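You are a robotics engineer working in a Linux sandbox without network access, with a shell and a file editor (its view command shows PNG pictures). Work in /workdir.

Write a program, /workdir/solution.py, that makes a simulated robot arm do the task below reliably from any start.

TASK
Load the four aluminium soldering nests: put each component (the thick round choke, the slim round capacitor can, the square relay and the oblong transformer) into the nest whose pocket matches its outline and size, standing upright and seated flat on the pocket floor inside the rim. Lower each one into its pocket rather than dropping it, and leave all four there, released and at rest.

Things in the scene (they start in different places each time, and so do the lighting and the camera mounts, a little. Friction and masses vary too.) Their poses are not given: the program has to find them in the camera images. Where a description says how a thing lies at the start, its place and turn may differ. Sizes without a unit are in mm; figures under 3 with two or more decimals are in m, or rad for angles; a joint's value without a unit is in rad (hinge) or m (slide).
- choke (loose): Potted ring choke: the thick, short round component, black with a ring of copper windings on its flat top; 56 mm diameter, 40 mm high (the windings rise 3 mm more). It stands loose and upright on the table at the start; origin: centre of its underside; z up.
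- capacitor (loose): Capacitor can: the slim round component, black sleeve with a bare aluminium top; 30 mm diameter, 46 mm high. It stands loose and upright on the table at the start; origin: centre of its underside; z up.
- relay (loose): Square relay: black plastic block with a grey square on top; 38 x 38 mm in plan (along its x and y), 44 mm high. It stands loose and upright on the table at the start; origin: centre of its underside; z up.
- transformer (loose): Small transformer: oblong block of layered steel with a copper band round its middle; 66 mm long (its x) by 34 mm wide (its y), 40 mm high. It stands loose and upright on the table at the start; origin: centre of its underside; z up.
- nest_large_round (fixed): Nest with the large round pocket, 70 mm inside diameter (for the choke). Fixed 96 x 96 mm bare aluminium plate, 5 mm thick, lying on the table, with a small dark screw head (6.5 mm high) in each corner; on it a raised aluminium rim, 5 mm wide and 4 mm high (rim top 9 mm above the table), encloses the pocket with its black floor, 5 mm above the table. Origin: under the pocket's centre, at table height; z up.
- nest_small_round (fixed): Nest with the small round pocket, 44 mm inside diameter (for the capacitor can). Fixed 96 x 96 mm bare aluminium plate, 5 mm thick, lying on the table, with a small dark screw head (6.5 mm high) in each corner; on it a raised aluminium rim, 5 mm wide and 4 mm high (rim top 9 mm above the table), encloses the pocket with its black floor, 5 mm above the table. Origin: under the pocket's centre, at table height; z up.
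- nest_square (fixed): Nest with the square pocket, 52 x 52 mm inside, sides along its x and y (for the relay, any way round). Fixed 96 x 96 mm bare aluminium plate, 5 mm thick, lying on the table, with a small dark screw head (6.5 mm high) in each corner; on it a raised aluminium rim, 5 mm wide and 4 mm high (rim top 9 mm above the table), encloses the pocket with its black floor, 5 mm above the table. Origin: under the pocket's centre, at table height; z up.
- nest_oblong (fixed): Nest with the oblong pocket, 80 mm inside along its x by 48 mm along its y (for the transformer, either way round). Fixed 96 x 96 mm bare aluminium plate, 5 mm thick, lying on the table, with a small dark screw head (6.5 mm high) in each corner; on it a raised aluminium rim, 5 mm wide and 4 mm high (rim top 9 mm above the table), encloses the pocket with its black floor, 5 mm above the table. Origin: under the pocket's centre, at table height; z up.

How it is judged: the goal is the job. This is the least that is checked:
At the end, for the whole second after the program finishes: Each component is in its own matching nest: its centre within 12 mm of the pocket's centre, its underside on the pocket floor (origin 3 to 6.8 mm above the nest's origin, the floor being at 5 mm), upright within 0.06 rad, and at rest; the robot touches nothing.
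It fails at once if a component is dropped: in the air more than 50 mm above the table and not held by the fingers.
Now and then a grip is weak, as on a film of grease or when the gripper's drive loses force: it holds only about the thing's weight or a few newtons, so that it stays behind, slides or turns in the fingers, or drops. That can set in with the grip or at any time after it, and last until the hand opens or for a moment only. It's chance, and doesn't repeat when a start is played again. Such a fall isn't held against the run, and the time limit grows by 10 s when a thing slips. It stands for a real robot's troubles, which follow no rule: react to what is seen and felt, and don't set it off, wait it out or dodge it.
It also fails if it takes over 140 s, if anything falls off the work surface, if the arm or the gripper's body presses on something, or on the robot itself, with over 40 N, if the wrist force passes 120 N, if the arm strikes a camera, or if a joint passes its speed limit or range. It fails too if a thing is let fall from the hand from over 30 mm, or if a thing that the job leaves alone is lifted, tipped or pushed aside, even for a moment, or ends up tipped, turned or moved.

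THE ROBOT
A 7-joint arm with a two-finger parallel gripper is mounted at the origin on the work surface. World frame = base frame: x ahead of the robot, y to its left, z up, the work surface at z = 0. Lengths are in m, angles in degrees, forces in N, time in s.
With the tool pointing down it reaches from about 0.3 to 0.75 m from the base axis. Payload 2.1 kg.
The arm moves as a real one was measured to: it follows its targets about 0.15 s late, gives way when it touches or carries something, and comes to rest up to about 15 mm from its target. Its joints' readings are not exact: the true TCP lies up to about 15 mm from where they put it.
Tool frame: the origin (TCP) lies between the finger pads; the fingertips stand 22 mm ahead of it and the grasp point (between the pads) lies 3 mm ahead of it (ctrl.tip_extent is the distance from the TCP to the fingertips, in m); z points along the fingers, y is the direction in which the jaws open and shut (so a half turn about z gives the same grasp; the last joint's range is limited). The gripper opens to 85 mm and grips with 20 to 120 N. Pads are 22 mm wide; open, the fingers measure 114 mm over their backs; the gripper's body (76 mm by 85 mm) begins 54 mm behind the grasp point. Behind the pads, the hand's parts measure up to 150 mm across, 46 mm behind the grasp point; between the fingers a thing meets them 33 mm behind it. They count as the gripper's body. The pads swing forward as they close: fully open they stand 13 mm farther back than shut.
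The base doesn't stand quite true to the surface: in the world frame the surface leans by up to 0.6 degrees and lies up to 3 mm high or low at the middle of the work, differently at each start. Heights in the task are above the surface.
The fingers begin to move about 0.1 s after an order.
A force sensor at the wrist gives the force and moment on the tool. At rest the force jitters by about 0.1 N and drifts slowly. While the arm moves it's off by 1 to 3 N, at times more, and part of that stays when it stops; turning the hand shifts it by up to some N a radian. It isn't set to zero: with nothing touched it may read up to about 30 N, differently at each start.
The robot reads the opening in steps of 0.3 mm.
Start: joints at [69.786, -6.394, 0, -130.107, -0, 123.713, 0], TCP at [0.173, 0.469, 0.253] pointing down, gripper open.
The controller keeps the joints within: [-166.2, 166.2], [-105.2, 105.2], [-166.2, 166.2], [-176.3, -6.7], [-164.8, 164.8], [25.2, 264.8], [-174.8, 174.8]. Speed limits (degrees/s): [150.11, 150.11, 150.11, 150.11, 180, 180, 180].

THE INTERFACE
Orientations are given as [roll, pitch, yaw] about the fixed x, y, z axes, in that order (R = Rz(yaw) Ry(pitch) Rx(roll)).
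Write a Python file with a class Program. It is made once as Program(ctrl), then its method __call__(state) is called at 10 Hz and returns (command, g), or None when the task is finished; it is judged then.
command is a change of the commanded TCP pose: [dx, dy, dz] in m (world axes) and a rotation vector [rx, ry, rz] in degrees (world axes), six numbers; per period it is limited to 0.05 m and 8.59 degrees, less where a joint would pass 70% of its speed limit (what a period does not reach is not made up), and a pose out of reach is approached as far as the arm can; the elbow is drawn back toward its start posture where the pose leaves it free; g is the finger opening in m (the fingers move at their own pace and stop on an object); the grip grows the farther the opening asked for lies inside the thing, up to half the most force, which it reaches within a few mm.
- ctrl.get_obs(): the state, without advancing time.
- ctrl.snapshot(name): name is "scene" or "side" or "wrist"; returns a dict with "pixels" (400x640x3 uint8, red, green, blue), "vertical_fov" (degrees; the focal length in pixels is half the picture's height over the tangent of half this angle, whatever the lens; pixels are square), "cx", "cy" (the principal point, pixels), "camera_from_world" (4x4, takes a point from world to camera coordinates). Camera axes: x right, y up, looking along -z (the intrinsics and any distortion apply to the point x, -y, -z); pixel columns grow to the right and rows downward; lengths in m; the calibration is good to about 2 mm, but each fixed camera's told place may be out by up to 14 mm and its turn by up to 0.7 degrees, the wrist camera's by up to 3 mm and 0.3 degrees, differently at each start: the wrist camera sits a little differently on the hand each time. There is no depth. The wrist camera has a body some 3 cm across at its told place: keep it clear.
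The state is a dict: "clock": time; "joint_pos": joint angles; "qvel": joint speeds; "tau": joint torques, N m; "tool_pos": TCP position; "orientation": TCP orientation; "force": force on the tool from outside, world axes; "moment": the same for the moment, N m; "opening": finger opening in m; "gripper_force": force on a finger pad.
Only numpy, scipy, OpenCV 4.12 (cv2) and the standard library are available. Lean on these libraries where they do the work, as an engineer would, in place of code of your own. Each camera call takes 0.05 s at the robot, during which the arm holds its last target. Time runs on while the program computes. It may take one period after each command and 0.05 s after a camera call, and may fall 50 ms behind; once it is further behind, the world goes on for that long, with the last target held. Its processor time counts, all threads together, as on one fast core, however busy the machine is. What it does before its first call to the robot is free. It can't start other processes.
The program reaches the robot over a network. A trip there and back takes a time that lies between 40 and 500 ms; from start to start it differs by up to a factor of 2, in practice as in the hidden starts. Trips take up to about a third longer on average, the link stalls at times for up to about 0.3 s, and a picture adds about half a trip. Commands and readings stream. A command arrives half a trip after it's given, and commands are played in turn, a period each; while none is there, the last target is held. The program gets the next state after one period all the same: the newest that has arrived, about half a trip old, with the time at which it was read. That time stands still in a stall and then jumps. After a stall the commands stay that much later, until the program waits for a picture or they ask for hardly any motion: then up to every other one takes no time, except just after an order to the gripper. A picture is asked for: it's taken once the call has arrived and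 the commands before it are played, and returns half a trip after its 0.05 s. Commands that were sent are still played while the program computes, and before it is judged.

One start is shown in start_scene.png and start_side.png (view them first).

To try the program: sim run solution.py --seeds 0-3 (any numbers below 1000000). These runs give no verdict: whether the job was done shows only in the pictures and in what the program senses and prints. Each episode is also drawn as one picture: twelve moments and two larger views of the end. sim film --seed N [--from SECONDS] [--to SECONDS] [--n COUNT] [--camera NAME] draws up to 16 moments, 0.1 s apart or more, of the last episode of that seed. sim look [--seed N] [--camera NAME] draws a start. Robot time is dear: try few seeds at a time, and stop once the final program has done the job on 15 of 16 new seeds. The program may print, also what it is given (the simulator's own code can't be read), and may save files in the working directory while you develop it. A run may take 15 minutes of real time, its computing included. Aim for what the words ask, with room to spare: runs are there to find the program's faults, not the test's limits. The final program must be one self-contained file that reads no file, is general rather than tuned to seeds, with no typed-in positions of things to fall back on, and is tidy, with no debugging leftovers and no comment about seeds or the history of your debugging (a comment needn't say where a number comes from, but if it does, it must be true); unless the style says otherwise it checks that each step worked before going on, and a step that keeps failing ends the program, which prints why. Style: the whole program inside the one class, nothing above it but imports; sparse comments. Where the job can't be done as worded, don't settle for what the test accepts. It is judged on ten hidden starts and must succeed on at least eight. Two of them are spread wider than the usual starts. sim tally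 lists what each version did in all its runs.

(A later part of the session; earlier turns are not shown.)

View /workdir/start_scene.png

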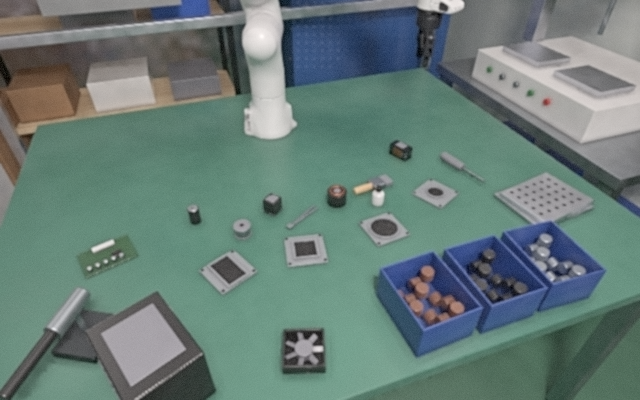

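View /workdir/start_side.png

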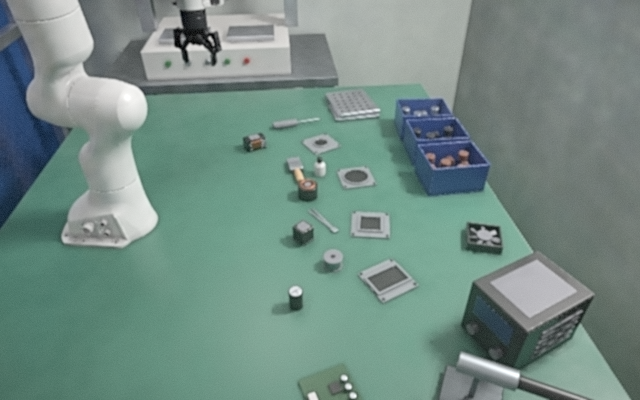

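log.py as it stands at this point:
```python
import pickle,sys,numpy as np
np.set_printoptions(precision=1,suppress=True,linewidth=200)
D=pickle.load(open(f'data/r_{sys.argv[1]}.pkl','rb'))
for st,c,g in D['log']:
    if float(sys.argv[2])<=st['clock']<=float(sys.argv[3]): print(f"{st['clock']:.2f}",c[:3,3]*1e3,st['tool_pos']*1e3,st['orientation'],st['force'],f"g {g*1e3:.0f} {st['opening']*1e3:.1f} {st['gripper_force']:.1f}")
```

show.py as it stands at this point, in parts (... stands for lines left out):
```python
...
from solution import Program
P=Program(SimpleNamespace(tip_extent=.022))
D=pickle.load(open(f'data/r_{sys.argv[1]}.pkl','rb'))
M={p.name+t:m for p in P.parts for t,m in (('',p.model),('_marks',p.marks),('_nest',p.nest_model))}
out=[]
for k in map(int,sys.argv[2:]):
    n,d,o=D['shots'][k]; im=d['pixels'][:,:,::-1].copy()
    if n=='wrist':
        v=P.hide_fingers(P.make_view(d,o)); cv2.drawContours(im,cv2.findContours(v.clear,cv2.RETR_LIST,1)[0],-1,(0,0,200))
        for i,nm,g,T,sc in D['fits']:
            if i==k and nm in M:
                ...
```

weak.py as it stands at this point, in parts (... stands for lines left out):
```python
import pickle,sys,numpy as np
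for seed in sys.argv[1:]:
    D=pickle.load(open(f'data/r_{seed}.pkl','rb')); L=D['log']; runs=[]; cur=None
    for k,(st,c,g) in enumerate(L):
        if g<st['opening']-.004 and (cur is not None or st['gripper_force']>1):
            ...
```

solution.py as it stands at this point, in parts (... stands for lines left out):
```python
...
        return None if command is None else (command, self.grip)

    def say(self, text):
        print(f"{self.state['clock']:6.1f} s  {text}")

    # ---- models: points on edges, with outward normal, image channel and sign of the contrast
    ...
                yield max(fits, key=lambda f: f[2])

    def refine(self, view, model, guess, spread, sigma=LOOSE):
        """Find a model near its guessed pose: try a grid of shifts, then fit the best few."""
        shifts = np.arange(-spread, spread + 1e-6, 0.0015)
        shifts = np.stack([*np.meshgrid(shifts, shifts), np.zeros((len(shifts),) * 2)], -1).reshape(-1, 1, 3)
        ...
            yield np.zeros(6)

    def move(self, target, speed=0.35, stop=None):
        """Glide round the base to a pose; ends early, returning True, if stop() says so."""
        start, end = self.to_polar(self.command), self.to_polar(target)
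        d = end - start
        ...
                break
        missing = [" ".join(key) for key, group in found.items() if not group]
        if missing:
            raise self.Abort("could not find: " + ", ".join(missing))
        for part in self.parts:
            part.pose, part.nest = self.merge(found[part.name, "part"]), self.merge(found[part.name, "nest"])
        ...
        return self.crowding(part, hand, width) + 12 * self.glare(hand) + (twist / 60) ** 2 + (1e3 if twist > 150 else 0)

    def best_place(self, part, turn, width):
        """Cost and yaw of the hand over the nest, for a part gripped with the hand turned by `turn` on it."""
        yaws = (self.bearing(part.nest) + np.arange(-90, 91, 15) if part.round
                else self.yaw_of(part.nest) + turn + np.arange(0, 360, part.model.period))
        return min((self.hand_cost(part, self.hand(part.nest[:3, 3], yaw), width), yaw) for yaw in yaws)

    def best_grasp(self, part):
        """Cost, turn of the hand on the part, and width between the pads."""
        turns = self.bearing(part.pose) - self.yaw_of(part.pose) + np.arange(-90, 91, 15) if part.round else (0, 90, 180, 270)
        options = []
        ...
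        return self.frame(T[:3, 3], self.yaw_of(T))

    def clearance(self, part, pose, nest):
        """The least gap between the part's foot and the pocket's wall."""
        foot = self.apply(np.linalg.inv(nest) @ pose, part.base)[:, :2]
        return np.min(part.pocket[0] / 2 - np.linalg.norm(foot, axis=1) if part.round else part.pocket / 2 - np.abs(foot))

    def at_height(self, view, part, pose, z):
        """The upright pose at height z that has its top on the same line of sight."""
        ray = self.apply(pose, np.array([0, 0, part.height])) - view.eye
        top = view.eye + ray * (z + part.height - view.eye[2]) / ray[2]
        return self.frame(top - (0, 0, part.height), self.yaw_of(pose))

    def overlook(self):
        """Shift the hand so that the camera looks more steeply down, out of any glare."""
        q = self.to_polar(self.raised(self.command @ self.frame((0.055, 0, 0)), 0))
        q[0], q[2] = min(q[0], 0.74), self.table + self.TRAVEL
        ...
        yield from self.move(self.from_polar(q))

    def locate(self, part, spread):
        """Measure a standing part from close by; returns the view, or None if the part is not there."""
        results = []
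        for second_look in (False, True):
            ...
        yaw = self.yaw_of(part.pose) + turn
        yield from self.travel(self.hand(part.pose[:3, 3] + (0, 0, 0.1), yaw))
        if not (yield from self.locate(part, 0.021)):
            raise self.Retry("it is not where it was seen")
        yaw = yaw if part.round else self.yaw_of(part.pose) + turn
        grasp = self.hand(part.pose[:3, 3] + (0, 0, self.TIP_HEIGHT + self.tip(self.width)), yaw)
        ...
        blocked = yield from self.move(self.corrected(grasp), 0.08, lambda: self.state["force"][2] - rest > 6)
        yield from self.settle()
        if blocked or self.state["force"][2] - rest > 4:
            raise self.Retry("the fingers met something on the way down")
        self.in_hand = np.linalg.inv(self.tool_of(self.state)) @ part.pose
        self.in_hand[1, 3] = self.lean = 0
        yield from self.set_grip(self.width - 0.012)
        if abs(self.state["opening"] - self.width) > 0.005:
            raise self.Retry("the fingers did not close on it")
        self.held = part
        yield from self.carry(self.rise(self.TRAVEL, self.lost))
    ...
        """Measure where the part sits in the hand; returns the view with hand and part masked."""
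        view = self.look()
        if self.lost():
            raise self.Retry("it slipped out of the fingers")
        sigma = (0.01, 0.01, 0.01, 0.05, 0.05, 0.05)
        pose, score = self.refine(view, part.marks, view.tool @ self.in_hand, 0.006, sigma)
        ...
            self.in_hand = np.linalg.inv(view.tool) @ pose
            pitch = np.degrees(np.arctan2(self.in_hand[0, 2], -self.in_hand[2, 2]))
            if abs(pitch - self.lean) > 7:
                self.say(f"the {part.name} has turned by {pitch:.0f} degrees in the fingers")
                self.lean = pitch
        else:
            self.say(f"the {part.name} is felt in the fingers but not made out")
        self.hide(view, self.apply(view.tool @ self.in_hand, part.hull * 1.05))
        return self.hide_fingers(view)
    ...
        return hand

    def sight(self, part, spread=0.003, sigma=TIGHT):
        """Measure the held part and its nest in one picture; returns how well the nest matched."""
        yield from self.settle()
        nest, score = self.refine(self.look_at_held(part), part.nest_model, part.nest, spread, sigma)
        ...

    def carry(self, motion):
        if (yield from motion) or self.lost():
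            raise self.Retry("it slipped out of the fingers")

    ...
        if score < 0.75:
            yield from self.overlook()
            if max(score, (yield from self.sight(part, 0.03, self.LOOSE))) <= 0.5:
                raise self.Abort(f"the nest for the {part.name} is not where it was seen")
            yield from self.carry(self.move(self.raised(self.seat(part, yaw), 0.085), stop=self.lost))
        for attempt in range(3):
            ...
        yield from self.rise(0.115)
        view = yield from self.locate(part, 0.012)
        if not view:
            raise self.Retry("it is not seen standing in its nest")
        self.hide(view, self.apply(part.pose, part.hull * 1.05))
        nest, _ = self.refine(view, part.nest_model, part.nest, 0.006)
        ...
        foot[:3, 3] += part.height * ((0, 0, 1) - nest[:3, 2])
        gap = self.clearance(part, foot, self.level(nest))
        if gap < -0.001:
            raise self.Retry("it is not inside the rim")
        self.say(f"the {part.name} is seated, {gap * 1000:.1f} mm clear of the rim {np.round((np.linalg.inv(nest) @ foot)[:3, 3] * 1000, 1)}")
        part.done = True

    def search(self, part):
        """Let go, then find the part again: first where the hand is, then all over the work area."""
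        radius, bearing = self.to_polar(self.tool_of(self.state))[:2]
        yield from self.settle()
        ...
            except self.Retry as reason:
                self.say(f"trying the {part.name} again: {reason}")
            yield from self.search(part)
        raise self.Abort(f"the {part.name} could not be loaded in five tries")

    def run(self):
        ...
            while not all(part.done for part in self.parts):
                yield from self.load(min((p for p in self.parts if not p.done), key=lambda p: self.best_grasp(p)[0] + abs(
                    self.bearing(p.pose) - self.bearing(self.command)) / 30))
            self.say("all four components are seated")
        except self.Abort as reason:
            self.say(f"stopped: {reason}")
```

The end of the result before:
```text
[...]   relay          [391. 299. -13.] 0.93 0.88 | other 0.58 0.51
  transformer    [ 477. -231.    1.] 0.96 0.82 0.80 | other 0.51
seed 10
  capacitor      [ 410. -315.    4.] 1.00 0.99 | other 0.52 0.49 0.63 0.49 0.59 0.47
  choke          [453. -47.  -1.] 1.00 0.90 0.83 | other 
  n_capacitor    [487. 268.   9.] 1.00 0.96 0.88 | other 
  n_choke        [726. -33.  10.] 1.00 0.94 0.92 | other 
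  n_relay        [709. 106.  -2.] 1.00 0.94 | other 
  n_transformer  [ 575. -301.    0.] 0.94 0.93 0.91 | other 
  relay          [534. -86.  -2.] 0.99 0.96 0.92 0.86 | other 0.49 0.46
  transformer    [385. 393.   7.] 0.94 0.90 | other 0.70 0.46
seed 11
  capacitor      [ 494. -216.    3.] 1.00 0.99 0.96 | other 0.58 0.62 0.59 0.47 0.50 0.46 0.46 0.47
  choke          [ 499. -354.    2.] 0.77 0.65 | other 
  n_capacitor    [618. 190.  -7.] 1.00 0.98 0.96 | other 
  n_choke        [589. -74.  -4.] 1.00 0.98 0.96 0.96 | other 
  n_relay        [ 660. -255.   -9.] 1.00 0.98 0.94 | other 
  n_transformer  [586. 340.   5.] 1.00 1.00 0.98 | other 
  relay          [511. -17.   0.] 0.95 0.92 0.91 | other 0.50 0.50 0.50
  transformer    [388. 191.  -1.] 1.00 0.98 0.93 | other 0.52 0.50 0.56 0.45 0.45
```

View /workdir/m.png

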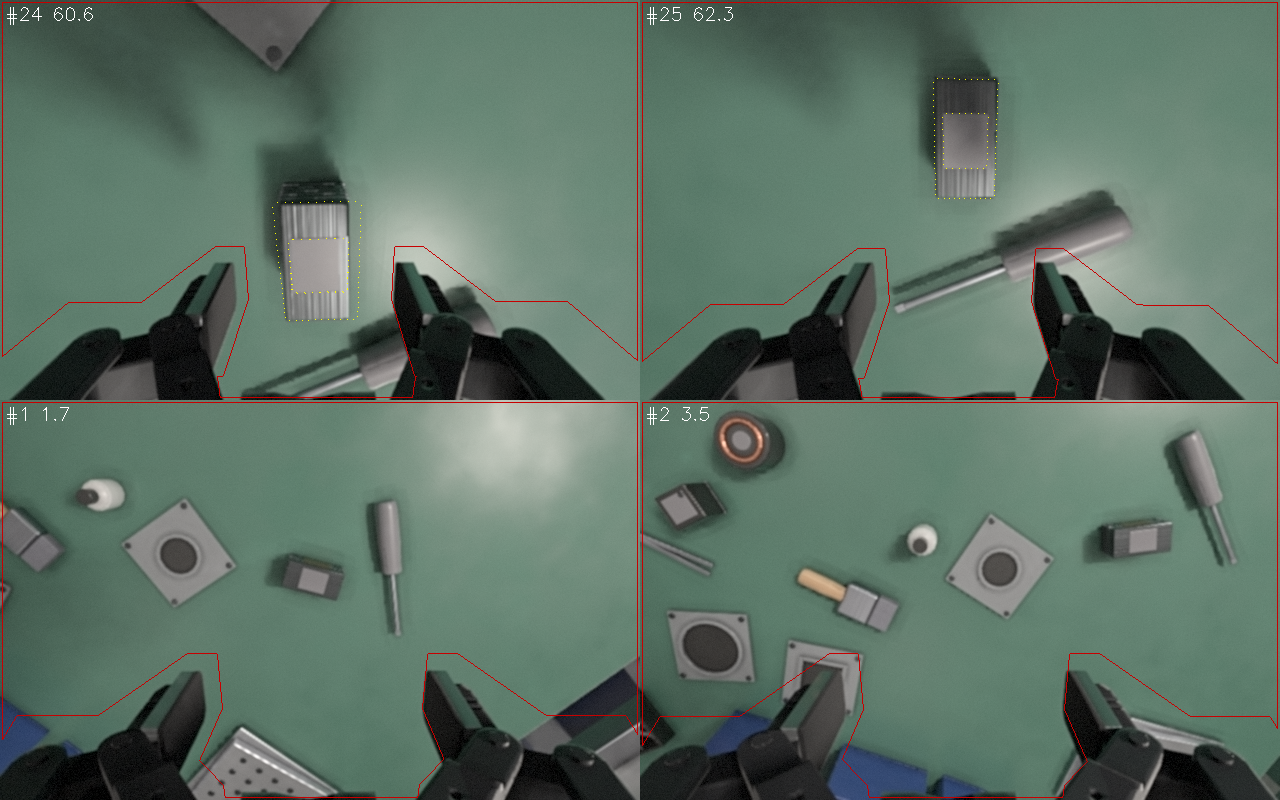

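```bash
cd /workdir; cat > solution.py <<'E'
from types import SimpleNamespace

import cv2
import numpy as np
from scipy.ndimage import map_coordinates, maximum_filter
from scipy.optimize import least_squares
from scipy.spatial import cKDTree
from scipy.spatial.transform import Rotation


class Program:
    """Loads the four nests, measuring everything by fitting edge models in the wrist camera's pictures."""

    BRIGHT, NOT_GREEN, COPPER = 0, 1, 2
    # Outlines are (diameter,) or (length, width) in mm; a mark on top is (outline, rise, channel, sign).
    PARTS = {
        "choke": dict(outline=(56,), height=40, pocket=(70,), marks=[
            ((42.1,), 1.2, COPPER, 1), ((32,), 1.2, COPPER, -1), ((17.9,), 0.3, BRIGHT, 1)]),
        "transformer": dict(outline=(66, 34), height=40, pocket=(80, 48), marks=[((30.4, 24.5), 0, BRIGHT, 1)]),
        "relay": dict(outline=(38, 38), height=44, pocket=(52, 52), marks=[((26.9, 26.9), 0, BRIGHT, 1)]),
        "capacitor": dict(outline=(30,), height=46, pocket=(44,), marks=[((25.1,), 0, BRIGHT, 1)]),
    }
    FLOOR = 0.005
    TIP_HEIGHT = 0.014
    TRAVEL = 0.135
    OPEN = 0.085
    # Viewpoints as (radius, bearings); the later sweeps are made only while something is missing.
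    SWEEPS = ((0.5, (46, 23, 0, -23, -46)), (0.43, (-58, -35, -12, 12, 35, 58)), (0.6, (35, 12, -12, -35)))
    SWEEP_HEIGHT = 0.35
    # Prior spreads of a fit: shifts along x, y, z in m, then turns about z, y, x in rad.
    LEVEL = (0.02, 0.02, 0.01, 0.3, 1e-4, 1e-4)
    LOOSE = (0.02, 0.02, 0.01, 0.3, 0.02, 0.02)
    TIGHT = (0.003, 0.003, 0.001, 0.01, 0.003, 0.003)
    HELD = (0.01, 0.01, 0.01, 0.05, 0.05, 0.05)

    class Retry(Exception):
        pass

    class Abort(Exception):
        pass

    def __init__(self, ctrl):
        self.ctrl = ctrl
        self.parts = [self.make_part(name, **spec) for name, spec in self.PARTS.items()]
        self.plate = self.make_nest(None)
        self.grip = self.OPEN
        self.table = 0.0
        self.steps = self.run()

    def __call__(self, state):
        self.state = state
        command = next(self.steps, None)
        return None if command is None else (command, self.grip)

    def say(self, text):
        print(f"{self.state['clock']:6.1f} s  {text}")

    # Models: points on edges, each with its outward normal, image channel and sign of contrast

    @staticmethod
    def contour(size, z, channel, sign, centre=(0, 0), step=3.0):
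        if len(size) == 1:
            angles = np.linspace(0, 2 * np.pi, max(8, int(np.pi * size[0] / step)), endpoint=False)
            normals = np.c_[np.cos(angles), np.sin(angles)]
            points = normals * size[0] / 2
        else:
            points, normals = [], []
            for normal in np.array([(1, 0), (0, 1), (-1, 0), (0, -1)]):
                along = normal[::-1]
                length = abs(along @ size) - 4
                for s in np.linspace(-length / 2, length / 2, int(length / step) + 1):
                    points.append(normal * size / 2 + s * along)
                    normals.append(normal)
        ones = np.ones(len(points))
        return np.c_[np.add(points, centre) / 1000, z / 1000 * ones, normals, 0 * ones, channel * ones, sign * ones]

    @staticmethod
    def make_model(groups, size, top):
        edges = np.vstack(groups)
        return SimpleNamespace(
            points=edges[:, :3], normals=edges[:, 3:6], channel=edges[:, 6].astype(int), sign=edges[:, 7],
            group=np.repeat(np.arange(len(groups)), [len(g) for g in groups]), top=top / 1000,
            period=0 if len(size) == 1 else 90 if size[0] == size[1] else 180)

    def make_nest(self, pocket):
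        screws = [self.contour((8,), 6.5, self.BRIGHT, -1, (x, y)) for x in (-42, 42) for y in (-42, 42)]
        # The plate's colour edge shows half a millimetre outside its true one.
        groups = [self.contour((97, 97), 5, self.NOT_GREEN, 1, step=5), np.vstack(screws)]
        if pocket:
            groups.append(self.contour(pocket, 9, self.BRIGHT, -1, step=4))
        return self.make_model(groups, pocket if pocket and len(pocket) == 2 else (96, 96), 5)

    def make_part(self, name, outline, height, pocket, marks):
        marks = [self.contour(size, height + rise, channel, sign) for size, rise, channel, sign in marks]
        foot = self.contour(outline, 0, self.BRIGHT, 0)
        return SimpleNamespace(
            name=name, size=np.resize(outline, 2) / 1000, height=height / 1000, round=len(outline) == 1,
            pocket=np.resize(pocket, 2) / 1000, foot=foot[:, :3], sides=foot[:, 3:6],
            hull=np.vstack([foot[:, :3], foot[:, :3] + (0, 0, height / 1000)]) * 1.11,
            marks=self.make_model(marks, outline, height),
            on_table=self.make_model([self.contour(outline, height, self.NOT_GREEN, 1)] + marks, outline, height),
            on_plate=self.make_model([self.contour(outline, height, self.BRIGHT, -1)] + marks, outline, height),
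            nest_model=self.make_nest(pocket), pose=None, nest=None)

    # Geometry

    @staticmethod
    def frame(position=(0, 0, 0), yaw=0.0, pitch=0.0, roll=0.0):
        T = np.eye(4)
        T[:3, :3] = Rotation.from_euler("xyz", (roll, pitch, yaw), degrees=True).as_matrix()
        T[:3, 3] = position
        return T

    @staticmethod
    def apply(T, points):
        return points @ T[:3, :3].T + T[:3, 3]

    @staticmethod
    def wrap(angle, period=360):
        return (angle + period / 2) % period - period / 2

    @staticmethod
    def yaw_of(T):
        return np.degrees(np.arctan2(T[1, 0], T[0, 0]))

    @staticmethod
    def bearing(T):
        return np.degrees(np.arctan2(T[1, 3], T[0, 3]))

    def hand(self, position, yaw):
        return self.frame(position, yaw, roll=180)

    def tool(self):
        return self.frame(self.state["tool_pos"], *self.state["orientation"][::-1])

    def level(self, T):
        return self.frame(T[:3, 3], self.yaw_of(T))

    def raised(self, T, height):
        return self.frame((0, 0, height)) @ T

    def to_polar(self, T):
        """Radius, bearing, height, twist from the radial direction, pitch and roll of a hand pose."""
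        roll, pitch, yaw = Rotation.from_matrix(T[:3, :3] * (1, -1, -1)).as_euler("xyz", degrees=True)
        bearing = self.bearing(T)
        return np.array([np.hypot(*T[:2, 3]), bearing, T[2, 3], self.wrap(yaw - bearing), pitch, roll])

    def from_polar(self, radius, bearing, z, twist=0, pitch=0, roll=0):
        return self.frame(yaw=bearing) @ self.frame((radius, 0, z), twist, pitch, roll + 180)

    def tip(self, opening):
        return self.ctrl.tip_extent - 0.013 * (opening / self.OPEN) ** 2

    def clearance(self, part, pose, nest):
        """The least gap between the part's foot and the pocket's wall."""
        foot = self.apply(np.linalg.inv(nest) @ pose, part.foot)[:, :2]
        return np.min(part.pocket[0] / 2 - np.linalg.norm(foot, axis=1) if part.round else part.pocket / 2 - abs(foot))

    # Vision

    def look(self):
        shot = self.ctrl.snapshot("wrist")
        self.state = self.ctrl.get_obs()
        rgb = shot["pixels"].astype(np.float32)
        red, green, blue = cv2.split(cv2.GaussianBlur(rgb, (0, 0), 1.0))
        channels = (cv2.GaussianBlur(rgb.mean(2), (0, 0), 0.7),
                    np.minimum(red + blue - 2 * green, 10), np.maximum(red - green, 0))
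        camera = np.linalg.inv(shot["camera_from_world"])
        return SimpleNamespace(
            channels=channels, red=red, clear=np.pad(np.ones_like(red[2:-2, 2:-2], np.uint8), 2),
            from_world=np.array(shot["camera_from_world"]), eye=camera[:3, 3], tool=camera @ self.tool_in_camera,
            cx=shot["cx"], cy=shot["cy"], focal=len(rgb) / 2 / np.tan(np.radians(shot["vertical_fov"]) / 2),
            opening=self.state["opening"], shifts=[])

    def project(self, view, points):
        c = self.apply(view.from_world, points)
        scale = view.focal / np.maximum(-c[..., 2], 1e-3)
        return np.stack([view.cx + scale * c[..., 0], view.cy - scale * c[..., 1]], -1)

    def hide(self, view, points):
        cv2.fillConvexPoly(view.clear, cv2.convexHull(self.project(view, points).astype(np.int32)), 0)

    def hide_fingers(self, view):
        half, tip = view.opening / 2, self.tip(view.opening)
        pad = [(half + y, tip + z) for y, z in ((-0.002, 0.002), (0.009, 0.002), (0.022, -0.04), (-0.002, -0.04))]
        link = [(half, tip - 0.046), (half + 0.036, tip - 0.046), (0.07, -0.06), (0.02, -0.06)]
        for side in (-1, 1):
            for profile, depth in ((pad, 0.012), (link, 0.018)):
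                block = np.array([(x, side * y, z) for x in (-depth, depth) for y, z in profile])
                self.hide(view, self.apply(view.tool, block))
        return view

    def candidates(self, view, model, count, cell=0.002):
        """Best matches of the model's edges in the picture, rectified to the plane of the model's top."""
        level = self.table + model.top
        rays = np.array([(x, y, -1) for x in (-0.8, 0.8) for y in (-0.45, 0.5)]) @ view.from_world[:3, :3]
        grid = self.frame((0, 0, level), self.yaw_of(view.tool))
        corners = self.apply(np.linalg.inv(grid), view.eye + rays * (level - view.eye[2]) / rays[:, 2:])
        xs, ys = (np.arange(corners[:, k].min(), corners[:, k].max(), cell) for k in (0, 1))
        plane = np.stack([*np.meshgrid(xs, ys), np.zeros((len(ys), len(xs)))], -1)
        uv = self.project(view, self.apply(grid, plane)).astype(np.float32)
        clear = cv2.erode(cv2.remap(view.clear, uv, None, cv2.INTER_NEAREST), None)
        pad = int(np.abs(model.points[:, :2]).max() * 1.5 / cell) + 1
        angles = np.arange(16, dtype=np.float32) * np.pi / 8
        responses = {}
        for channel in np.unique(model.channel):
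            flat = cv2.remap(view.channels[channel], uv, None, cv2.INTER_LINEAR)
            gx, gy = cv2.Sobel(flat, -1, 1, 0, scale=1 / 8), cv2.Sobel(flat, -1, 0, 1, scale=1 / 8)
            gain = -1 / np.sqrt(gx ** 2 + gy ** 2 + 16) * clear
            gx, gy = (np.pad(cv2.GaussianBlur(gain * g, (3, 3), 0.6), pad) for g in (gx, gy))
            responses[channel] = [gx * np.cos(a) + gy * np.sin(a) for a in angles]
        best, best_yaw = np.zeros((2, *clear.shape), np.float32)
        for yaw in range(0, model.period or 1, 6):
            turn = self.frame(yaw=yaw)
            cells = np.rint(self.apply(turn, model.points)[::2, :2] / cell).astype(int) + pad
            normals = self.apply(turn, model.normals * model.sign[:, None])[::2]
            directions = np.rint(np.arctan2(normals[:, 1], normals[:, 0]) * 8 / np.pi).astype(int) % 16
            total = np.zeros_like(best)
            for (i, j), channel, direction in zip(cells, model.channel[::2], directions):
                total += responses[channel][direction][j:j + len(ys), i:i + len(xs)]
            total /= len(cells)
            best_yaw[total > best] = yaw
            best = np.maximum(best, total)
        rows, cols = np.nonzero((best == maximum_filter(best, 15)) & (best > 0.25))
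        order = np.argsort(-best[rows, cols])[:count]
        return [grid @ self.frame((xs[i], ys[j], -model.top), best_yaw[j, i]) for j, i in zip(rows[order], cols[order])]

    def find_edges(self, view, model, pose, reach):
        """Search across each model edge, up to `reach` pixels away, for the picture's edge."""
        uv = self.project(view, self.apply(pose, model.points))
        tangent = self.project(view, self.apply(pose, model.points + 1e-4 * np.cross([0, 0, 1], model.normals))) - uv
        normal = np.c_[-tangent[:, 1], tangent[:, 0]] / np.linalg.norm(tangent, axis=1)[:, None]
        steps = np.arange(-reach - 1, reach + 1.25, 0.5)
        where = (uv[:, None] + steps[:, None] * normal[:, None])[..., ::-1].transpose(2, 0, 1)
        profile = np.choose(model.channel[:, None], [map_coordinates(c, where, order=1) for c in view.channels])
        visible = map_coordinates(view.clear, where, order=0).all(1)
        slope = (profile[:, :-2] - profile[:, 2:]) * model.sign[:, None]
        k = np.argmax(slope[:, 1:-1] * np.exp(-0.5 * (steps[2:-2] / reach) ** 2), 1) + 1
        before, peak, after = (slope[np.arange(len(k)), k + d] for d in (-1, 0, 1))
        offset = steps[k + 1] + np.clip((before - after) / np.minimum(before - 2 * peak + after, -1e-6) / 4, -0.5, 0.5)
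        return uv + offset[:, None] * normal, normal, offset, peak, visible

    def fit(self, view, model, guess, sigma=LEVEL, reaches=(5, 3, 2)):
        """Fit a pose to the picture's edges; returns it with a score from the share of edges confirmed."""
        pivot = np.array([0, 0, model.top])

        def pose_of(x):
            shift, turn = np.split(x * sigma, 2)
            T = np.eye(4)
            T[:3, :3] = Rotation.from_rotvec(turn[::-1]).as_matrix()
            T[:3, 3] = shift + pivot - T[:3, :3] @ pivot
            return guess @ T

        def residual(x, found, normal, weight):
            miss = self.project(view, self.apply(pose_of(x), model.points)) - found
            return np.r_[weight * (miss * normal).sum(1), 0.5 * x]

        x = np.zeros(6)
        for reach in reaches:
            found, normal, _, strength, visible = self.find_edges(view, model, pose_of(x), reach)
            weight = visible * np.clip(strength / 8, 0, 1) * np.where(model.channel == self.NOT_GREEN, 0.5, 1)
            x = least_squares(residual, x, loss="soft_l1", f_scale=reach / 5, max_nfev=8, args=(found, normal, weight)).x
        pose = pose_of(x)
        distance = np.linalg.norm(view.eye - self.apply(pose, pivot))
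        if abs(x[2] * sigma[2]) > 0.1 * distance or np.linalg.norm((x * sigma)[4:]) > 0.2:
            return guess, 0.0
        tolerance = max(1.3, 0.001 * view.focal / distance)
        _, _, offset, strength, visible = self.find_edges(view, model, pose, int(3.1 * tolerance))
        close = np.abs(offset) < tolerance * np.where(model.channel == self.BRIGHT, 1, 1.5)
        good = visible * close * np.clip(strength / 4, 0, 1)
        shares = np.bincount(model.group, good) / np.maximum(np.bincount(model.group, visible), 0.4 * np.bincount(model.group))
        return pose, (shares.mean() + shares.min()) / 2

    def refine(self, view, model, guess, spread, sigma=LOOSE):
        """Find a model near its guessed pose: try a grid of shifts, then fit the best few."""
        steps = np.arange(-spread, spread + 1e-6, 0.0015)
        shifts = np.stack(np.meshgrid(steps, steps, 0), -1).reshape(-1, 3)
        samples = []
        for side in (-0.001, 0.001):
            points = (model.points + side * model.normals)[::2] + shifts[:, None]
            uv = self.project(view, self.apply(guess, points)).astype(np.float32)
            *values, clear = (cv2.remap(c, uv, None, cv2.INTER_LINEAR) for c in (*view.channels, view.clear))
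            samples.append(np.where(clear, np.choose(model.channel[::2], values), np.nan))
        match = np.nansum(np.tanh((samples[0] - samples[1]) * model.sign[::2] / 15), 1)
        fits = [(guess, 0.0)]
        while len(fits) <= 3 and fits[-1][1] < 0.75:
            shift = shifts[np.argmax(match)]
            match[np.linalg.norm(shifts - shift, axis=1) < 0.004] = -np.inf
            fits.append(self.fit(view, model, guess @ self.frame(shift), sigma, (8, 4, 2, 2)))
        return max(fits, key=lambda f: f[1])

    def dark_sides(self, view, part, pose):
        wall = self.apply(pose, part.foot + (0, 0, 0.6 * part.height))
        towards = (view.eye - wall) / np.linalg.norm(view.eye - wall, axis=1)[:, None]
        facing = (part.sides @ pose[:3, :3].T * towards).sum(1) > 0.15
        if facing.sum() < 3:
            return True
        bright = view.channels[self.BRIGHT]
        return np.median(map_coordinates(bright, self.project(view, wall[facing]).T[::-1], order=1)) < np.median(bright)

    def find_part(self, view, part, model):
        fits = [self.fit(view, model, guess) for guess in self.candidates(view, model, 3)]
        return [(pose, score) for pose, score in fits if score > 0.55 and self.dark_sides(view, part, pose)]

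    def find_nests(self, view):
        for guess in self.candidates(view, self.plate, 4):
            plate, score = self.fit(view, self.plate, guess)
            if score > 0.45:
                fits = [(part, *self.fit(view, part.nest_model, plate @ self.frame(yaw=turn), reaches=(2,)))
                        for part in self.parts for turn in range(0, part.nest_model.period, 90)]
                part, pose, score = max(fits, key=lambda f: f[2])
                if score > 0.55:
                    yield part, pose, score

    def at_height(self, view, part, pose, z):
        """The upright pose at height z that has its top on the same line of sight."""
        ray = self.apply(pose, np.array([0, 0, part.height])) - view.eye
        top = view.eye + ray * (z + part.height - view.eye[2]) / ray[2]
        return self.frame(top - (0, 0, part.height), self.yaw_of(pose))

    # Survey

    @staticmethod
    def consensus(sightings):
        """The best supported cluster of sightings (view, pose, score), best first."""
        groups = [[b for b in sightings if np.linalg.norm(a[1][:2, 3] - b[1][:2, 3]) < 0.035] for a in sightings]
        return sorted(max(groups, key=lambda g: sum(s[2] ** 6 for s in g), default=[]), key=lambda s: -s[2])

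    def merge(self, sightings):
        weights = [score ** 4 / np.linalg.norm(view.eye - pose[:3, 3]) ** 6 for view, pose, score in sightings]
        return self.frame(np.average([s[1][:3, 3] for s in sightings], 0, weights), self.yaw_of(sightings[0][1]))

    def survey(self):
        views = []
        sightings = {(part.name, kind): [] for part in self.parts for kind in ("part", "nest")}
        for radius, bearings in self.SWEEPS:
            for bearing in bearings:
                yield from self.move(self.from_polar(radius, bearing, self.SWEEP_HEIGHT))
                yield from self.wait(0.3)
                view = self.hide_fingers(self.look())
                views.append(view)
                for part in self.parts:
                    sightings[part.name, "part"] += [(view, *fit) for fit in self.find_part(view, part, part.on_table)]
                for part, pose, score in self.find_nests(view):
                    sightings[part.name, "nest"].append((view, pose, score))
            found = {key: self.consensus(seen) for key, seen in sightings.items()}
            if all(group and group[0][2] > 0.75 for group in found.values()):
                break
        missing = [f"{name} ({kind})" for (name, kind), group in found.items() if not group or group[0][2] < 0.65]
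        if missing:
            raise self.Abort("could not find: " + ", ".join(missing))
        poses = {key: self.merge(group) for key, group in found.items()}
        self.table = np.median([pose[2, 3] for pose in poses.values()])
        for key, merged in poses.items():
            merged[2, 3] = self.table
            for view, pose, _ in found[key]:
                view.shifts.append(pose[:3, 3] - merged[:3, 3])
        for part in self.parts:
            part.pose, part.nest = poses[part.name, "part"], poses[part.name, "nest"]
        self.map_clutter([view for view in views if view.shifts])
        self.map_glare(views)

    def map_clutter(self, views):
        """Carve out all space through which some view sees bare table; what is left is (x, y, height) points."""
        xs, ys = np.meshgrid(np.arange(0.1, 0.85, 0.005), np.arange(-0.7, 0.7, 0.005))
        layer, layers = 0.011, 7
        solid, free = np.zeros((2, layers, *xs.shape), bool)
        for view in views:
            shift = np.mean(view.shifts, 0)
            for part in self.parts:
                self.hide(view, self.apply(part.pose, part.hull * (1.25, 1.25, 1.05)) + shift)
                self.hide(view, self.apply(part.nest, self.plate.points * 1.2) + shift)
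            not_green = view.channels[self.NOT_GREEN]
            thing = cv2.dilate((not_green > 0.45 * np.median(not_green)).astype(np.uint8), np.ones((7, 7)))
            for k in range(layers):
                points = np.stack([xs, ys, np.full_like(xs, self.table + (k + 1) * layer)], -1) + shift
                uv = self.project(view, points).astype(np.float32)
                seen = cv2.remap((1 + thing) * view.clear, uv, None, cv2.INTER_NEAREST)
                free[k] |= seen == 1
                solid[k] |= seen == 2
        height = np.cumprod(solid & ~free, 0).sum(0) * layer
        self.clutter = np.c_[xs[height > 0], ys[height > 0], height[height > 0]]

    @staticmethod
    def ceiling_spot(point, slope):
        """Where a line of sight, mirrored in the table, reaches the rough height of the lamps."""
        return point + 1.4 * slope

    def map_glare(self, views):
        spots, shine = [], []
        for view in views:
            rows, cols = (8 * i for i in np.nonzero(view.clear[::8, ::8]))
            rays = np.c_[cols - view.cx, view.cy - rows, np.full(len(rows), -view.focal)] @ view.from_world[:3, :3]
            slope = rays[:, :2] / -rays[:, 2:]
            spots.append(self.ceiling_spot(view.eye[:2] + view.eye[2] * slope, slope))
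            shine.append(view.red[rows, cols] / np.median(view.red))
        self.spots, self.shine = cKDTree(np.vstack(spots)), np.concatenate(shine)

    # Choice of grasp

    def glare(self, hand):
        near = self.spots.query_ball_point(self.ceiling_spot(hand[:2, 3], 0.55 * hand[:2, 0]), 0.3)
        return max(0, np.percentile(self.shine[near], 60) - 1.15) if len(near) > 100 else 0.1

    def jaw_opening(self, width):
        return min(self.OPEN, width + 0.03)

    def crowding(self, part, hand, width):
        """How close the opened fingers, and the links above them, come to other things."""
        others = [self.apply(p.pose, p.foot + (0, 0, p.height)) for p in self.parts if p is not part]
        points = np.vstack([self.clutter] + 3 * others)
        local = np.abs((points[:, :2] - hand[:2, 3]) @ hand[:2, :2])
        cost = 0.0
        for half_depth, beyond_pad, underside in ((0.012, 0.016, 0.0), (0.02, 0.033, 0.04)):
            gap = np.linalg.norm(np.maximum(local - (half_depth, self.jaw_opening(width) / 2 + beyond_pad), 0), axis=1)
            cost += np.sum(np.exp(-gap / 0.005) * np.clip((points[:, 2] - underside) / 0.033, 0, 1))
        return cost

    def hand_cost(self, part, hand, width):
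        twist = abs(self.wrap(self.yaw_of(hand) - self.bearing(hand)))
        return self.crowding(part, hand, width) + min(12 * self.glare(hand), 5) + (twist / 60) ** 2 + 1e3 * (twist > 150)

    def best_place(self, part, turn, width):
        """Cost and yaw of the hand over the nest, for a part gripped with the hand turned by `turn` on it."""
        yaws = (self.bearing(part.nest) + np.arange(-90, 91, 15) if part.round
                else self.yaw_of(part.nest) + turn + np.arange(0, 360, part.marks.period))
        return min((self.hand_cost(part, self.hand(part.nest[:3, 3], yaw), width), yaw) for yaw in yaws)

    def best_grasp(self, part):
        """Cost, turn of the hand on the part, and width between the pads."""
        yaw = self.yaw_of(part.pose)
        options = []
        for turn in self.bearing(part.pose) - yaw + np.arange(-90, 91, 15) if part.round else (0, 90, 180, 270):
            width = part.size[0] if turn in (90, 270) else part.size[1]
            cost = self.hand_cost(part, self.hand(part.pose[:3, 3], yaw + turn), width)
            if not part.round:
                cost += self.best_place(part, turn, width)[0] + 6 * (width > part.size[1])
            options.append((cost, turn, width))
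        return min(options)

    # Motion: generators that yield one command a period

    def wait(self, seconds):
        for _ in range(int(np.ceil(seconds * 10))):
            yield np.zeros(6)

    def step_to(self, pose):
        turn = Rotation.from_matrix(pose[:3, :3] @ self.command[:3, :3].T).as_rotvec(degrees=True)
        step = np.r_[pose[:3, 3] - self.command[:3, 3], turn]
        self.command = pose
        return step

    def move(self, target, speed=0.35, stop=None):
        """Glide round the base to a pose; ends early, returning True, if stop() says so."""
        start, end = self.to_polar(self.command), self.to_polar(target)
        change = end - start
        distance = np.linalg.norm([change[0], np.radians(change[1]) * max(start[0], end[0]), change[2]])
        turn = np.linalg.norm([change[1] + change[3], change[4], change[5]])
        count = int(max(15 * distance / speed, 15 * np.sqrt(distance), turn / 5, abs(change[3]) / 6, 1)) + 1
        for u in np.arange(1, count + 1) / count:
            if stop and stop():
                return True
            yield self.step_to(self.from_polar(*(start + change * u * u * (3 - 2 * u))))
        return False

    def settle(self):
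        yield from self.wait(self.lag)
        for _ in range(20):
            before = self.state
            yield np.zeros(6)
            position = np.array(self.state["tool_pos"])
            still = np.linalg.norm(position - before["tool_pos"]) < 0.008 * (self.state["clock"] - before["clock"])
            if still and np.linalg.norm(position - self.command[:3, 3]) < 0.02:
                return

    def corrected(self, target):
        """The command that descends to the target, given how far the arm now rests from its command."""
        limit = np.array([0.012, 1.2, 0.006, 3, 3, 3])
        miss = np.clip(self.to_polar(self.command) - self.to_polar(self.tool()), -limit, limit)
        miss[0] += 0.001  # a descent ends about this much nearer the base
        return self.from_polar(*(self.to_polar(target) + miss))

    def rise(self, height, stop=None):
        lift = self.table + height - self.command[2, 3]
        if lift < 0.002:
            return False
        if lift > 0.05:
            # The hand swings outwards as the joints reverse, so it is led inwards.
            outward = np.r_[self.command[:2, 3], 0] / np.hypot(*self.command[:2, 3])
            lead = self.raised(self.command, 0.003)
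            lead[:3, 3] -= 0.008 * outward
            lead[:3, :3] = Rotation.from_rotvec(0.028 * np.cross([0, 0, 1], outward)).as_matrix() @ lead[:3, :3]
            yield self.step_to(lead)
        return (yield from self.move(self.raised(self.command, lift), 0.25, stop))

    def travel(self, target, stop=None):
        extra = max(0, self.table + self.TRAVEL - target[2, 3])
        return ((yield from self.rise(self.TRAVEL, stop))
                or (yield from self.move(self.raised(target, extra), stop=stop))
                or (extra > 0 and (yield from self.move(target, 0.2, stop))))

    def overlook(self):
        """Shift the hand so that the camera looks more steeply down, out of any glare."""
        yield from self.rise(self.TRAVEL)
        radius, bearing, _, *angles = self.to_polar(self.command @ self.frame((0.055, 0, 0)))
        yield from self.move(self.from_polar(min(radius, 0.74), bearing, self.table + self.TRAVEL, *angles))

    def set_grip(self, opening):
        self.grip = opening
        yield from self.wait(self.lag + 0.1)
        for waited in range(25):
            before = self.state
            yield np.zeros(6)
            now = self.state
            still = now["clock"] > before["clock"] and abs(now["opening"] - before["opening"]) < 0.0004
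            arrived = abs(now["opening"] - opening) < 0.002 or (now["opening"] > opening and now["gripper_force"] > 1)
            if still and (arrived or waited > 8):
                return

    # Picking

    def locate(self, part, spread):
        """Measure a standing part from close by; returns the view, or None if the part is not there."""
        results = []
        for second_look in (False, True):
            if second_look:
                yield from self.overlook()
            yield from self.settle()
            view = self.hide_fingers(self.look())
            rough, score = self.refine(view, part.on_table, self.level(part.pose), spread)
            exact, confirmed = (self.fit(view, part.marks, rough, self.LOOSE, (3, 2)) if score > 0.6
                                else self.refine(view, part.marks, self.level(part.pose), spread))
            results.append((confirmed, exact, view))
            if confirmed > 0.85:
                break
            results.append((score, rough, view))
        score, pose, view = max(results, key=lambda r: r[0])
        if score < 0.62:
            return None
        part.pose = self.at_height(view, part, pose, np.clip(pose[2, 3], self.table - 0.007, self.table + 0.015))
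        return view

    def lost(self):
        return self.state["opening"] < self.width - 0.005

    def carry(self, motion):
        if (yield from motion) or self.lost():
            raise self.Retry("it slipped out of the fingers")

    def pick(self, part):
        _, turn, self.width = self.best_grasp(part)
        self.grip = self.jaw_opening(self.width)
        yaw = self.yaw_of(part.pose) + turn
        yield from self.travel(self.hand(part.pose[:3, 3] + (0, 0, 0.1), yaw))
        if not (yield from self.locate(part, 0.024)):
            raise self.Retry("it is not where it was seen")
        if not part.round:
            yaw += self.wrap(self.yaw_of(part.pose) + turn - yaw, part.marks.period)
        grasp = self.hand(part.pose[:3, 3] + (0, 0, self.TIP_HEIGHT + self.tip(self.width)), yaw)
        if np.linalg.norm(grasp[:2, 3] - self.command[:2, 3]) > 0.035:
            yield from self.move(self.raised(grasp, 0.08))
            yield from self.move(self.raised(grasp, 0.04), 0.15)
        else:
            yield from self.move(self.corrected(self.raised(grasp, 0.04)), 0.15)
        yield from self.settle()
        rest = self.state["force"][2]

        def blocked(force=6):
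            return self.state["force"][2] - rest > force

        stopped = yield from self.move(self.corrected(grasp), 0.08, blocked)
        yield from self.settle()
        if stopped or blocked(4):
            raise self.Retry("the fingers met something on the way down")
        self.in_hand = np.linalg.inv(self.tool()) @ part.pose
        self.in_hand[1, 3] = self.lean = 0
        yield from self.set_grip(self.width - 0.012)
        if abs(self.state["opening"] - self.width) > 0.005:
            raise self.Retry("the fingers did not close on it")
        yield from self.carry(self.rise(self.TRAVEL, self.lost))

    # Placing

    def measure_held(self, view, part):
        slips = [(0, 0)] + [(slide, pitch) for slide in (0.008, 0.016, 0) for pitch in (0, -14, 14, -28, 28)]
        fits = []
        for slide, pitch in slips:
            guess = view.tool @ self.frame((0, 0, slide), pitch=pitch) @ self.in_hand
            fits.append(self.refine(view, part.marks, guess, 0.006, self.HELD))
            if fits[-1][1] > (0.7 if len(fits) == 1 else 0.85):
                break
        pose, score = max(fits, key=lambda f: f[1])
        if score < 0.7:
            self.say(f"the {part.name} is felt in the fingers but not made out")
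            return
        self.in_hand = np.linalg.inv(view.tool) @ pose
        pitch = np.degrees(np.arctan2(self.in_hand[0, 2], -self.in_hand[2, 2]))
        if abs(pitch - self.lean) > 7:
            self.say(f"the {part.name} has turned by {pitch:.0f} degrees in the fingers")
            self.lean = pitch

    def sight(self, part, spread=0.003, sigma=TIGHT):
        """Measure the held part and its nest in one picture; returns how well the nest matched."""
        yield from self.settle()
        view = self.look()
        if self.lost():
            raise self.Retry("it slipped out of the fingers")
        self.measure_held(view, part)
        self.hide(view, self.apply(view.tool @ self.in_hand, part.hull))
        nest, score = self.refine(self.hide_fingers(view), part.nest_model, part.nest, spread, sigma)
        if score > 0.5:
            part.nest = nest
        return score

    def seat(self, part, yaw, height=0.0):
        """The hand's pose that has the held part upright at a height over the pocket's floor."""
        hand = self.hand((0, 0, 0), yaw) @ self.frame(pitch=self.lean)
        if not part.round:
            skew = self.wrap(self.yaw_of(part.nest) - self.yaw_of(hand @ self.in_hand), part.marks.period)
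            hand = self.frame(yaw=skew) @ hand
        hand[:3, 3] = part.nest[:3, 3] + (0, 0, self.FLOOR + height) - (hand @ self.in_hand)[:3, 3]
        return hand

    def touch_down(self, seat):
        """Lower the part until it bears on something; tells whether it does."""
        rest = self.state["force"][2]

        def pressing(force=5):
            return self.state["force"][2] - rest > force or self.lost()

        target = self.raised(self.corrected(seat), -0.005)
        for _ in range(5):
            yield from self.move(target, 0.04, pressing)
            yield from self.settle()
            # In a weak grip the part slides instead of pushing back.
            if pressing(1.5) or self.state["tool_pos"][2] < seat[2, 3] - 0.004:
                return True
            target = self.raised(self.command, -0.003)
        return False

    def place(self, part):
        _, yaw = self.best_place(part, -self.yaw_of(self.hand((0, 0, 0), 0) @ self.in_hand), self.width)
        yield from self.carry(self.travel(self.seat(part, yaw, 0.085) @ self.frame((0.012, 0, 0)), self.lost))
        score = yield from self.sight(part, 0.024, self.LOOSE)
        if score < 0.75:
            yield from self.overlook()
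            if max(score, (yield from self.sight(part, 0.03, self.LOOSE))) <= 0.5:
                raise self.Abort(f"the nest for the {part.name} is not where it was seen")
            yield from self.carry(self.move(self.seat(part, yaw, 0.085), stop=self.lost))
        for tries_left in (2, 1, 0):
            yield from self.carry(self.move(self.seat(part, yaw, 0.04), 0.15, self.lost))
            yield from self.sight(part)
            yield from self.carry(self.move(self.corrected(self.seat(part, yaw, 0.014)), 0.15, self.lost))
            yield from self.sight(part)
            down = yield from self.touch_down(self.seat(part, yaw))
            yield from self.sight(part)
            part.pose = self.tool() @ self.in_hand
            low = part.pose[2, 3] - part.nest[2, 3] < self.FLOOR + 0.006
            inside = self.clearance(part, part.pose, part.nest) > 0.0015 and part.pose[2, 2] > np.cos(np.radians(9))
            if down and (low and inside or not tries_left):
                yield from self.set_grip(self.jaw_opening(self.width))
                return
            self.say(f"the {part.name} did not go cleanly into its pocket")
            yield from self.carry(self.rise(0.11, self.lost))
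        raise self.Abort(f"the {part.name} does not come to bear on the pocket's floor")

    def check(self, part):
        yield from self.rise(0.115)
        view = yield from self.locate(part, 0.012)
        if not view:
            raise self.Retry("it is not seen standing in its nest")
        self.hide(view, self.apply(part.pose, part.hull))
        nest, _ = self.refine(view, part.nest_model, part.nest, 0.006)
        foot = self.at_height(view, part, part.pose, nest[2, 3] + self.FLOOR)
        foot[:3, 3] += part.height * ((0, 0, 1) - nest[:3, 2])
        gap = self.clearance(part, foot, self.level(nest))
        if gap < -0.001:
            raise self.Retry("it is not inside the rim")
        self.say(f"the {part.name} is seated, {gap * 1000:.1f} mm clear of the rim")

    # The job

    def search(self, part):
        """Let go, then find the part again: first where the hand is, then all over the work area."""
        radius, bearing = self.to_polar(self.tool())[:2]
        yield from self.settle()
        yield from self.set_grip(self.jaw_opening(self.width))
        yield from self.rise(self.TRAVEL)
        self.grip = self.OPEN
        others = np.array([p.pose[:2, 3] for p in self.parts if p is not part])
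        tall = self.clutter[self.clutter[:, 2] > 0.04, :2]

        def unclaimed(pose):
            return all((np.linalg.norm(points - pose[:2, 3], axis=1) > keep_off).all()
                       for points, keep_off in ((others, 0.025), (tall, 0.005)))

        stops = [(np.clip(radius, 0.38, 0.62), bearing + aside, 0.26) for aside in (0, 12, -12)]
        sweep_radius, bearings = self.SWEEPS[0]
        stops += [(sweep_radius, b, self.SWEEP_HEIGHT) for b in sorted(bearings, reverse=bool(bearing > 0))]
        for stop in stops:
            yield from self.move(self.from_polar(*stop))
            yield from self.settle()
            view = self.hide_fingers(self.look())
            fits = [(pose, score) for model in (part.on_table, part.on_plate)
                    for pose, score in self.find_part(view, part, model) if score > 0.7 and unclaimed(pose)]
            if fits:
                pose = max(fits, key=lambda f: f[1])[0]
                part.pose = self.at_height(view, part, pose, np.clip(pose[2, 3], self.table, self.table + 0.009))
                return
        raise self.Abort(f"the {part.name} is nowhere to be seen standing; it may have fallen over")

    def load(self, part):
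        for attempt in range(5):
            if attempt:
                yield from self.search(part)
            try:
                yield from self.pick(part)
                yield from self.place(part)
                return (yield from self.check(part))
            except self.Retry as reason:
                self.say(f"trouble with the {part.name}: {reason}")
        raise self.Abort(f"the {part.name} could not be loaded in five tries")

    def run(self):
        self.command = self.tool()
        shot = self.ctrl.snapshot("wrist")
        self.tool_in_camera = np.array(shot["camera_from_world"]) @ self.command
        self.lag = np.clip(0.1 + 0.7 * (self.ctrl.get_obs()["clock"] - self.state["clock"]), 0.2, 0.7)
        try:
            yield from self.survey()
            waiting = list(self.parts)
            while waiting:
                costs = [self.best_grasp(p)[0] + abs(self.bearing(p.pose) - self.bearing(self.command)) / 30 for p in waiting]
                yield from self.load(waiting.pop(np.argmin(costs)))
            self.say("all four components are seated")
        except self.Abort as reason:
            self.say(f"stopped: {reason}")
E
sed -i "s/('',p.model)/('',p.on_table)/" tail.py show.py
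python3 - <<'E'
s=open('show.py').read()
s=s.replace("v=P.hide_fingers(P.make_view(d,o))","P.ctrl.snapshot=lambda n:d; P.ctrl.get_obs=lambda:o; P.state=o; P.tool_in_camera=d['camera_from_world']@P.tool(); v=P.hide_fingers(P.look())")
open('show.py','w').write(s)
E
# offline replay of the surveys
cat > t6.py <<'E'
import pickle,sys,numpy as np,time
from types import SimpleNamespace
from solution import Program
np.set_printoptions(precision=0,suppress=True,linewidth=200)
for seed in sys.argv[1:]:
    D=pickle.load(open(f'data/r_{seed}.pkl','rb')); it=iter(D['shots']); c=SimpleNamespace(tip_extent=.022)
    def snap(n): _,d,c.o=next(it); return d
    c.snapshot=snap; c.get_obs=lambda:c.o
    P=Program(c); P.state=D['log'][0][0]; P.command=P.tool(); P.tool_in_camera=snap(0)['camera_from_world']@P.command; t=time.process_time()
    n=len(list(P.survey())); err=[]
    for p in P.parts:
        for nm,T in((p.name,p.pose),(p.name+'_nest',p.nest)):
            F=[f for f in D['fits'] if f[1]==nm and f[4]>.55]
            if F: err.append(np.linalg.norm((F[0][3]-T)[:2,3])*1e3)
    print(seed,n,'%.1fs'%(time.process_time()-t),np.array(err),'glare x10',np.array([P.glare(P.hand((.5,.2,0),y)) for y in range(-90,181,30)])*10,['%.1f'%P.best_grasp(p)[0] for p in P.parts])
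E
OMP_NUM_THREADS=1 python3 t6.py 4 7 8 9 10 11 1 6; python3 log.py 9 23.8 26
```

```text
4 61 2.3s [ 7.  6. 11.  3. 10.  4.  9.  6.] glare x10 [0. 0. 0. 0. 0. 0. 0. 0. 0. 1.] ['1.4', '3.7', '0.0', '0.1']
7 61 2.2s [ 5.  5. 10.  8. 10.  7. 10.  4.] glare x10 [0. 0. 1. 6. 2. 0. 0. 0. 0. 1.] ['0.0', '7.3', '3.8', '1.1']
8 61 2.4s [ 8.  4. 11.  3.  7.  6.  8.  3.] glare x10 [0. 0. 1. 0. 0. 0. 0. 0. 0. 1.] ['0.0', '2.5', '1.0', '0.3']
9 61 2.4s [8. 4. 7. 4. 8. 4. 6. 3.] glare x10 [0. 0. 0. 0. 0. 0. 2. 6. 3. 1.] ['0.0', '1.1', '0.0', '0.6']
10 61 2.4s [ 9.  5. 13.  6.  6.  4.  9.  6.] glare x10 [0. 0. 0. 0. 0. 0. 0. 1. 3. 1.] ['0.0', '3.2', '0.3', '0.2']
11 61 2.2s [5. 3. 6. 2. 9. 3. 6. 2.] glare x10 [0. 0. 0. 0. 0. 0. 0. 0. 0. 1.] ['0.1', '1.3', '0.4', '0.1']
1 61 2.0s [10.  4. 12.  4.  5.  5.  5.  1.] glare x10 [0. 0. 0. 0. 0. 0. 0. 1. 2. 1.] ['0.1', '0.4', '0.5', '0.4']
6 61 2.0s [9. 3. 7. 3.] glare x10 [0. 0. 0. 0. 0. 0. 0. 0. 0. 1.] ['0.3', '0.7', '0.5', '0.1']
24.13 [547.5 323.6  40.4] [544.5 321.3  39.5] [179.9  -0.1  29.7] [-3.6 -2.5 -2.2] g 85 55.3 31.3
24.19 [547.5 323.6  40.4] [544.5 321.3  39.5] [179.9  -0.1  29.7] [-3.6 -2.7 -2.3] g 85 55.3 31.3
24.33 [547.5 323.6  40.4] [544.6 321.3  39.5] [180.   -0.1  29.7] [-3.  -2.3 -3.3] g 85 64.4 0.0
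24.43 [547.5 323.6  40.4] [544.7 321.4  39.5] [180.   -0.2  29.7] [-2.8 -2.3 -3.6] g 85 77.3 0.0
24.53 [547.5 323.6  40.4] [544.7 321.4  39.5] [180.   -0.2  29.7] [-2.9 -2.3 -3.7] g 85 85.1 0.0
24.61 [540.6 319.5  43.4] [544.7 321.5  39.5] [180.   -0.2  29.7] [-2.9 -2.2 -3.7] g 85 85.1 0.0
24.72 [540.6 319.5  51.4] [544.7 321.5  39.5] [180.   -0.2  29.7] [-2.8 -2.3 -3.6] g 85 85.1 0.0
24.82 [540.6 319.5  70.2] [544.7 321.5  39.5] [180.   -0.2  29.7] [-2.8 -2.2 -3.5] g 85 85.1 0.0
24.89 [540.6 319.5  92.7] [544.7 321.5  39.5] [180.   -0.2  29.7] [-2.8 -2.3 -3.5] g 85 85.1 0.0
25.02 [540.6 319.5 111.6] [544.7 321.6  39.8] [-180.    -0.2   29.7] [-3.2 -2.2 -4.1] g 85 85.1 0.0
25.10 [540.6 319.5 119.5] [545.6 322.2  42.1] [-180.    -0.4   29.7] [-3.4 -1.9 -4.8] g 85 85.1 0.0
25.23 [540.6 319.5 119.5] [548.8 323.7  59.5] [180.   -0.8  29.7] [-3.  -2.3 -5.9] g 85 85.1 0.0
25.33 [540.6 319.5 119.5] [550.8 324.5  83.8] [179.9  -1.   29.7] [-3.1 -2.5 -4.5] g 85 85.1 0.0
25.43 [540.6 319.5 119.5] [550.5 324.2 106.7] [179.8  -1.   29.7] [-3.  -2.1 -1.2] g 85 85.1 0.0
25.51 [540.6 319.5 119.5] [549.1 323.6 120.9] [179.8  -0.9  29.7] [-3.4 -2.5 -0.9] g 85 85.1 0.0
25.62 [540.6 319.5 119.5] [547.4 322.8 125.1] [179.8  -0.7  29.7] [-2.3 -2.  -2.3] g 85 85.1 0.0
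25.72 [540.6 319.5 119.5] [544.8 321.1 121.1] [179.8  -0.2  29.7] [-2.6 -3.  -4.2] g 85 85.1 0.0
25.83 [540.6 319.5 119.5] [543.7 320.1 118.4] [179.7   0.1  29.7] [-3.3 -2.1 -4.1] g 85 85.1 0.0
25.92 [540.6 319.5 128. ] [543.7 320.1 118.3] [179.8   0.1  29.7] [-3.1 -2.3 -3.6] g 68 85.1 0.0
```

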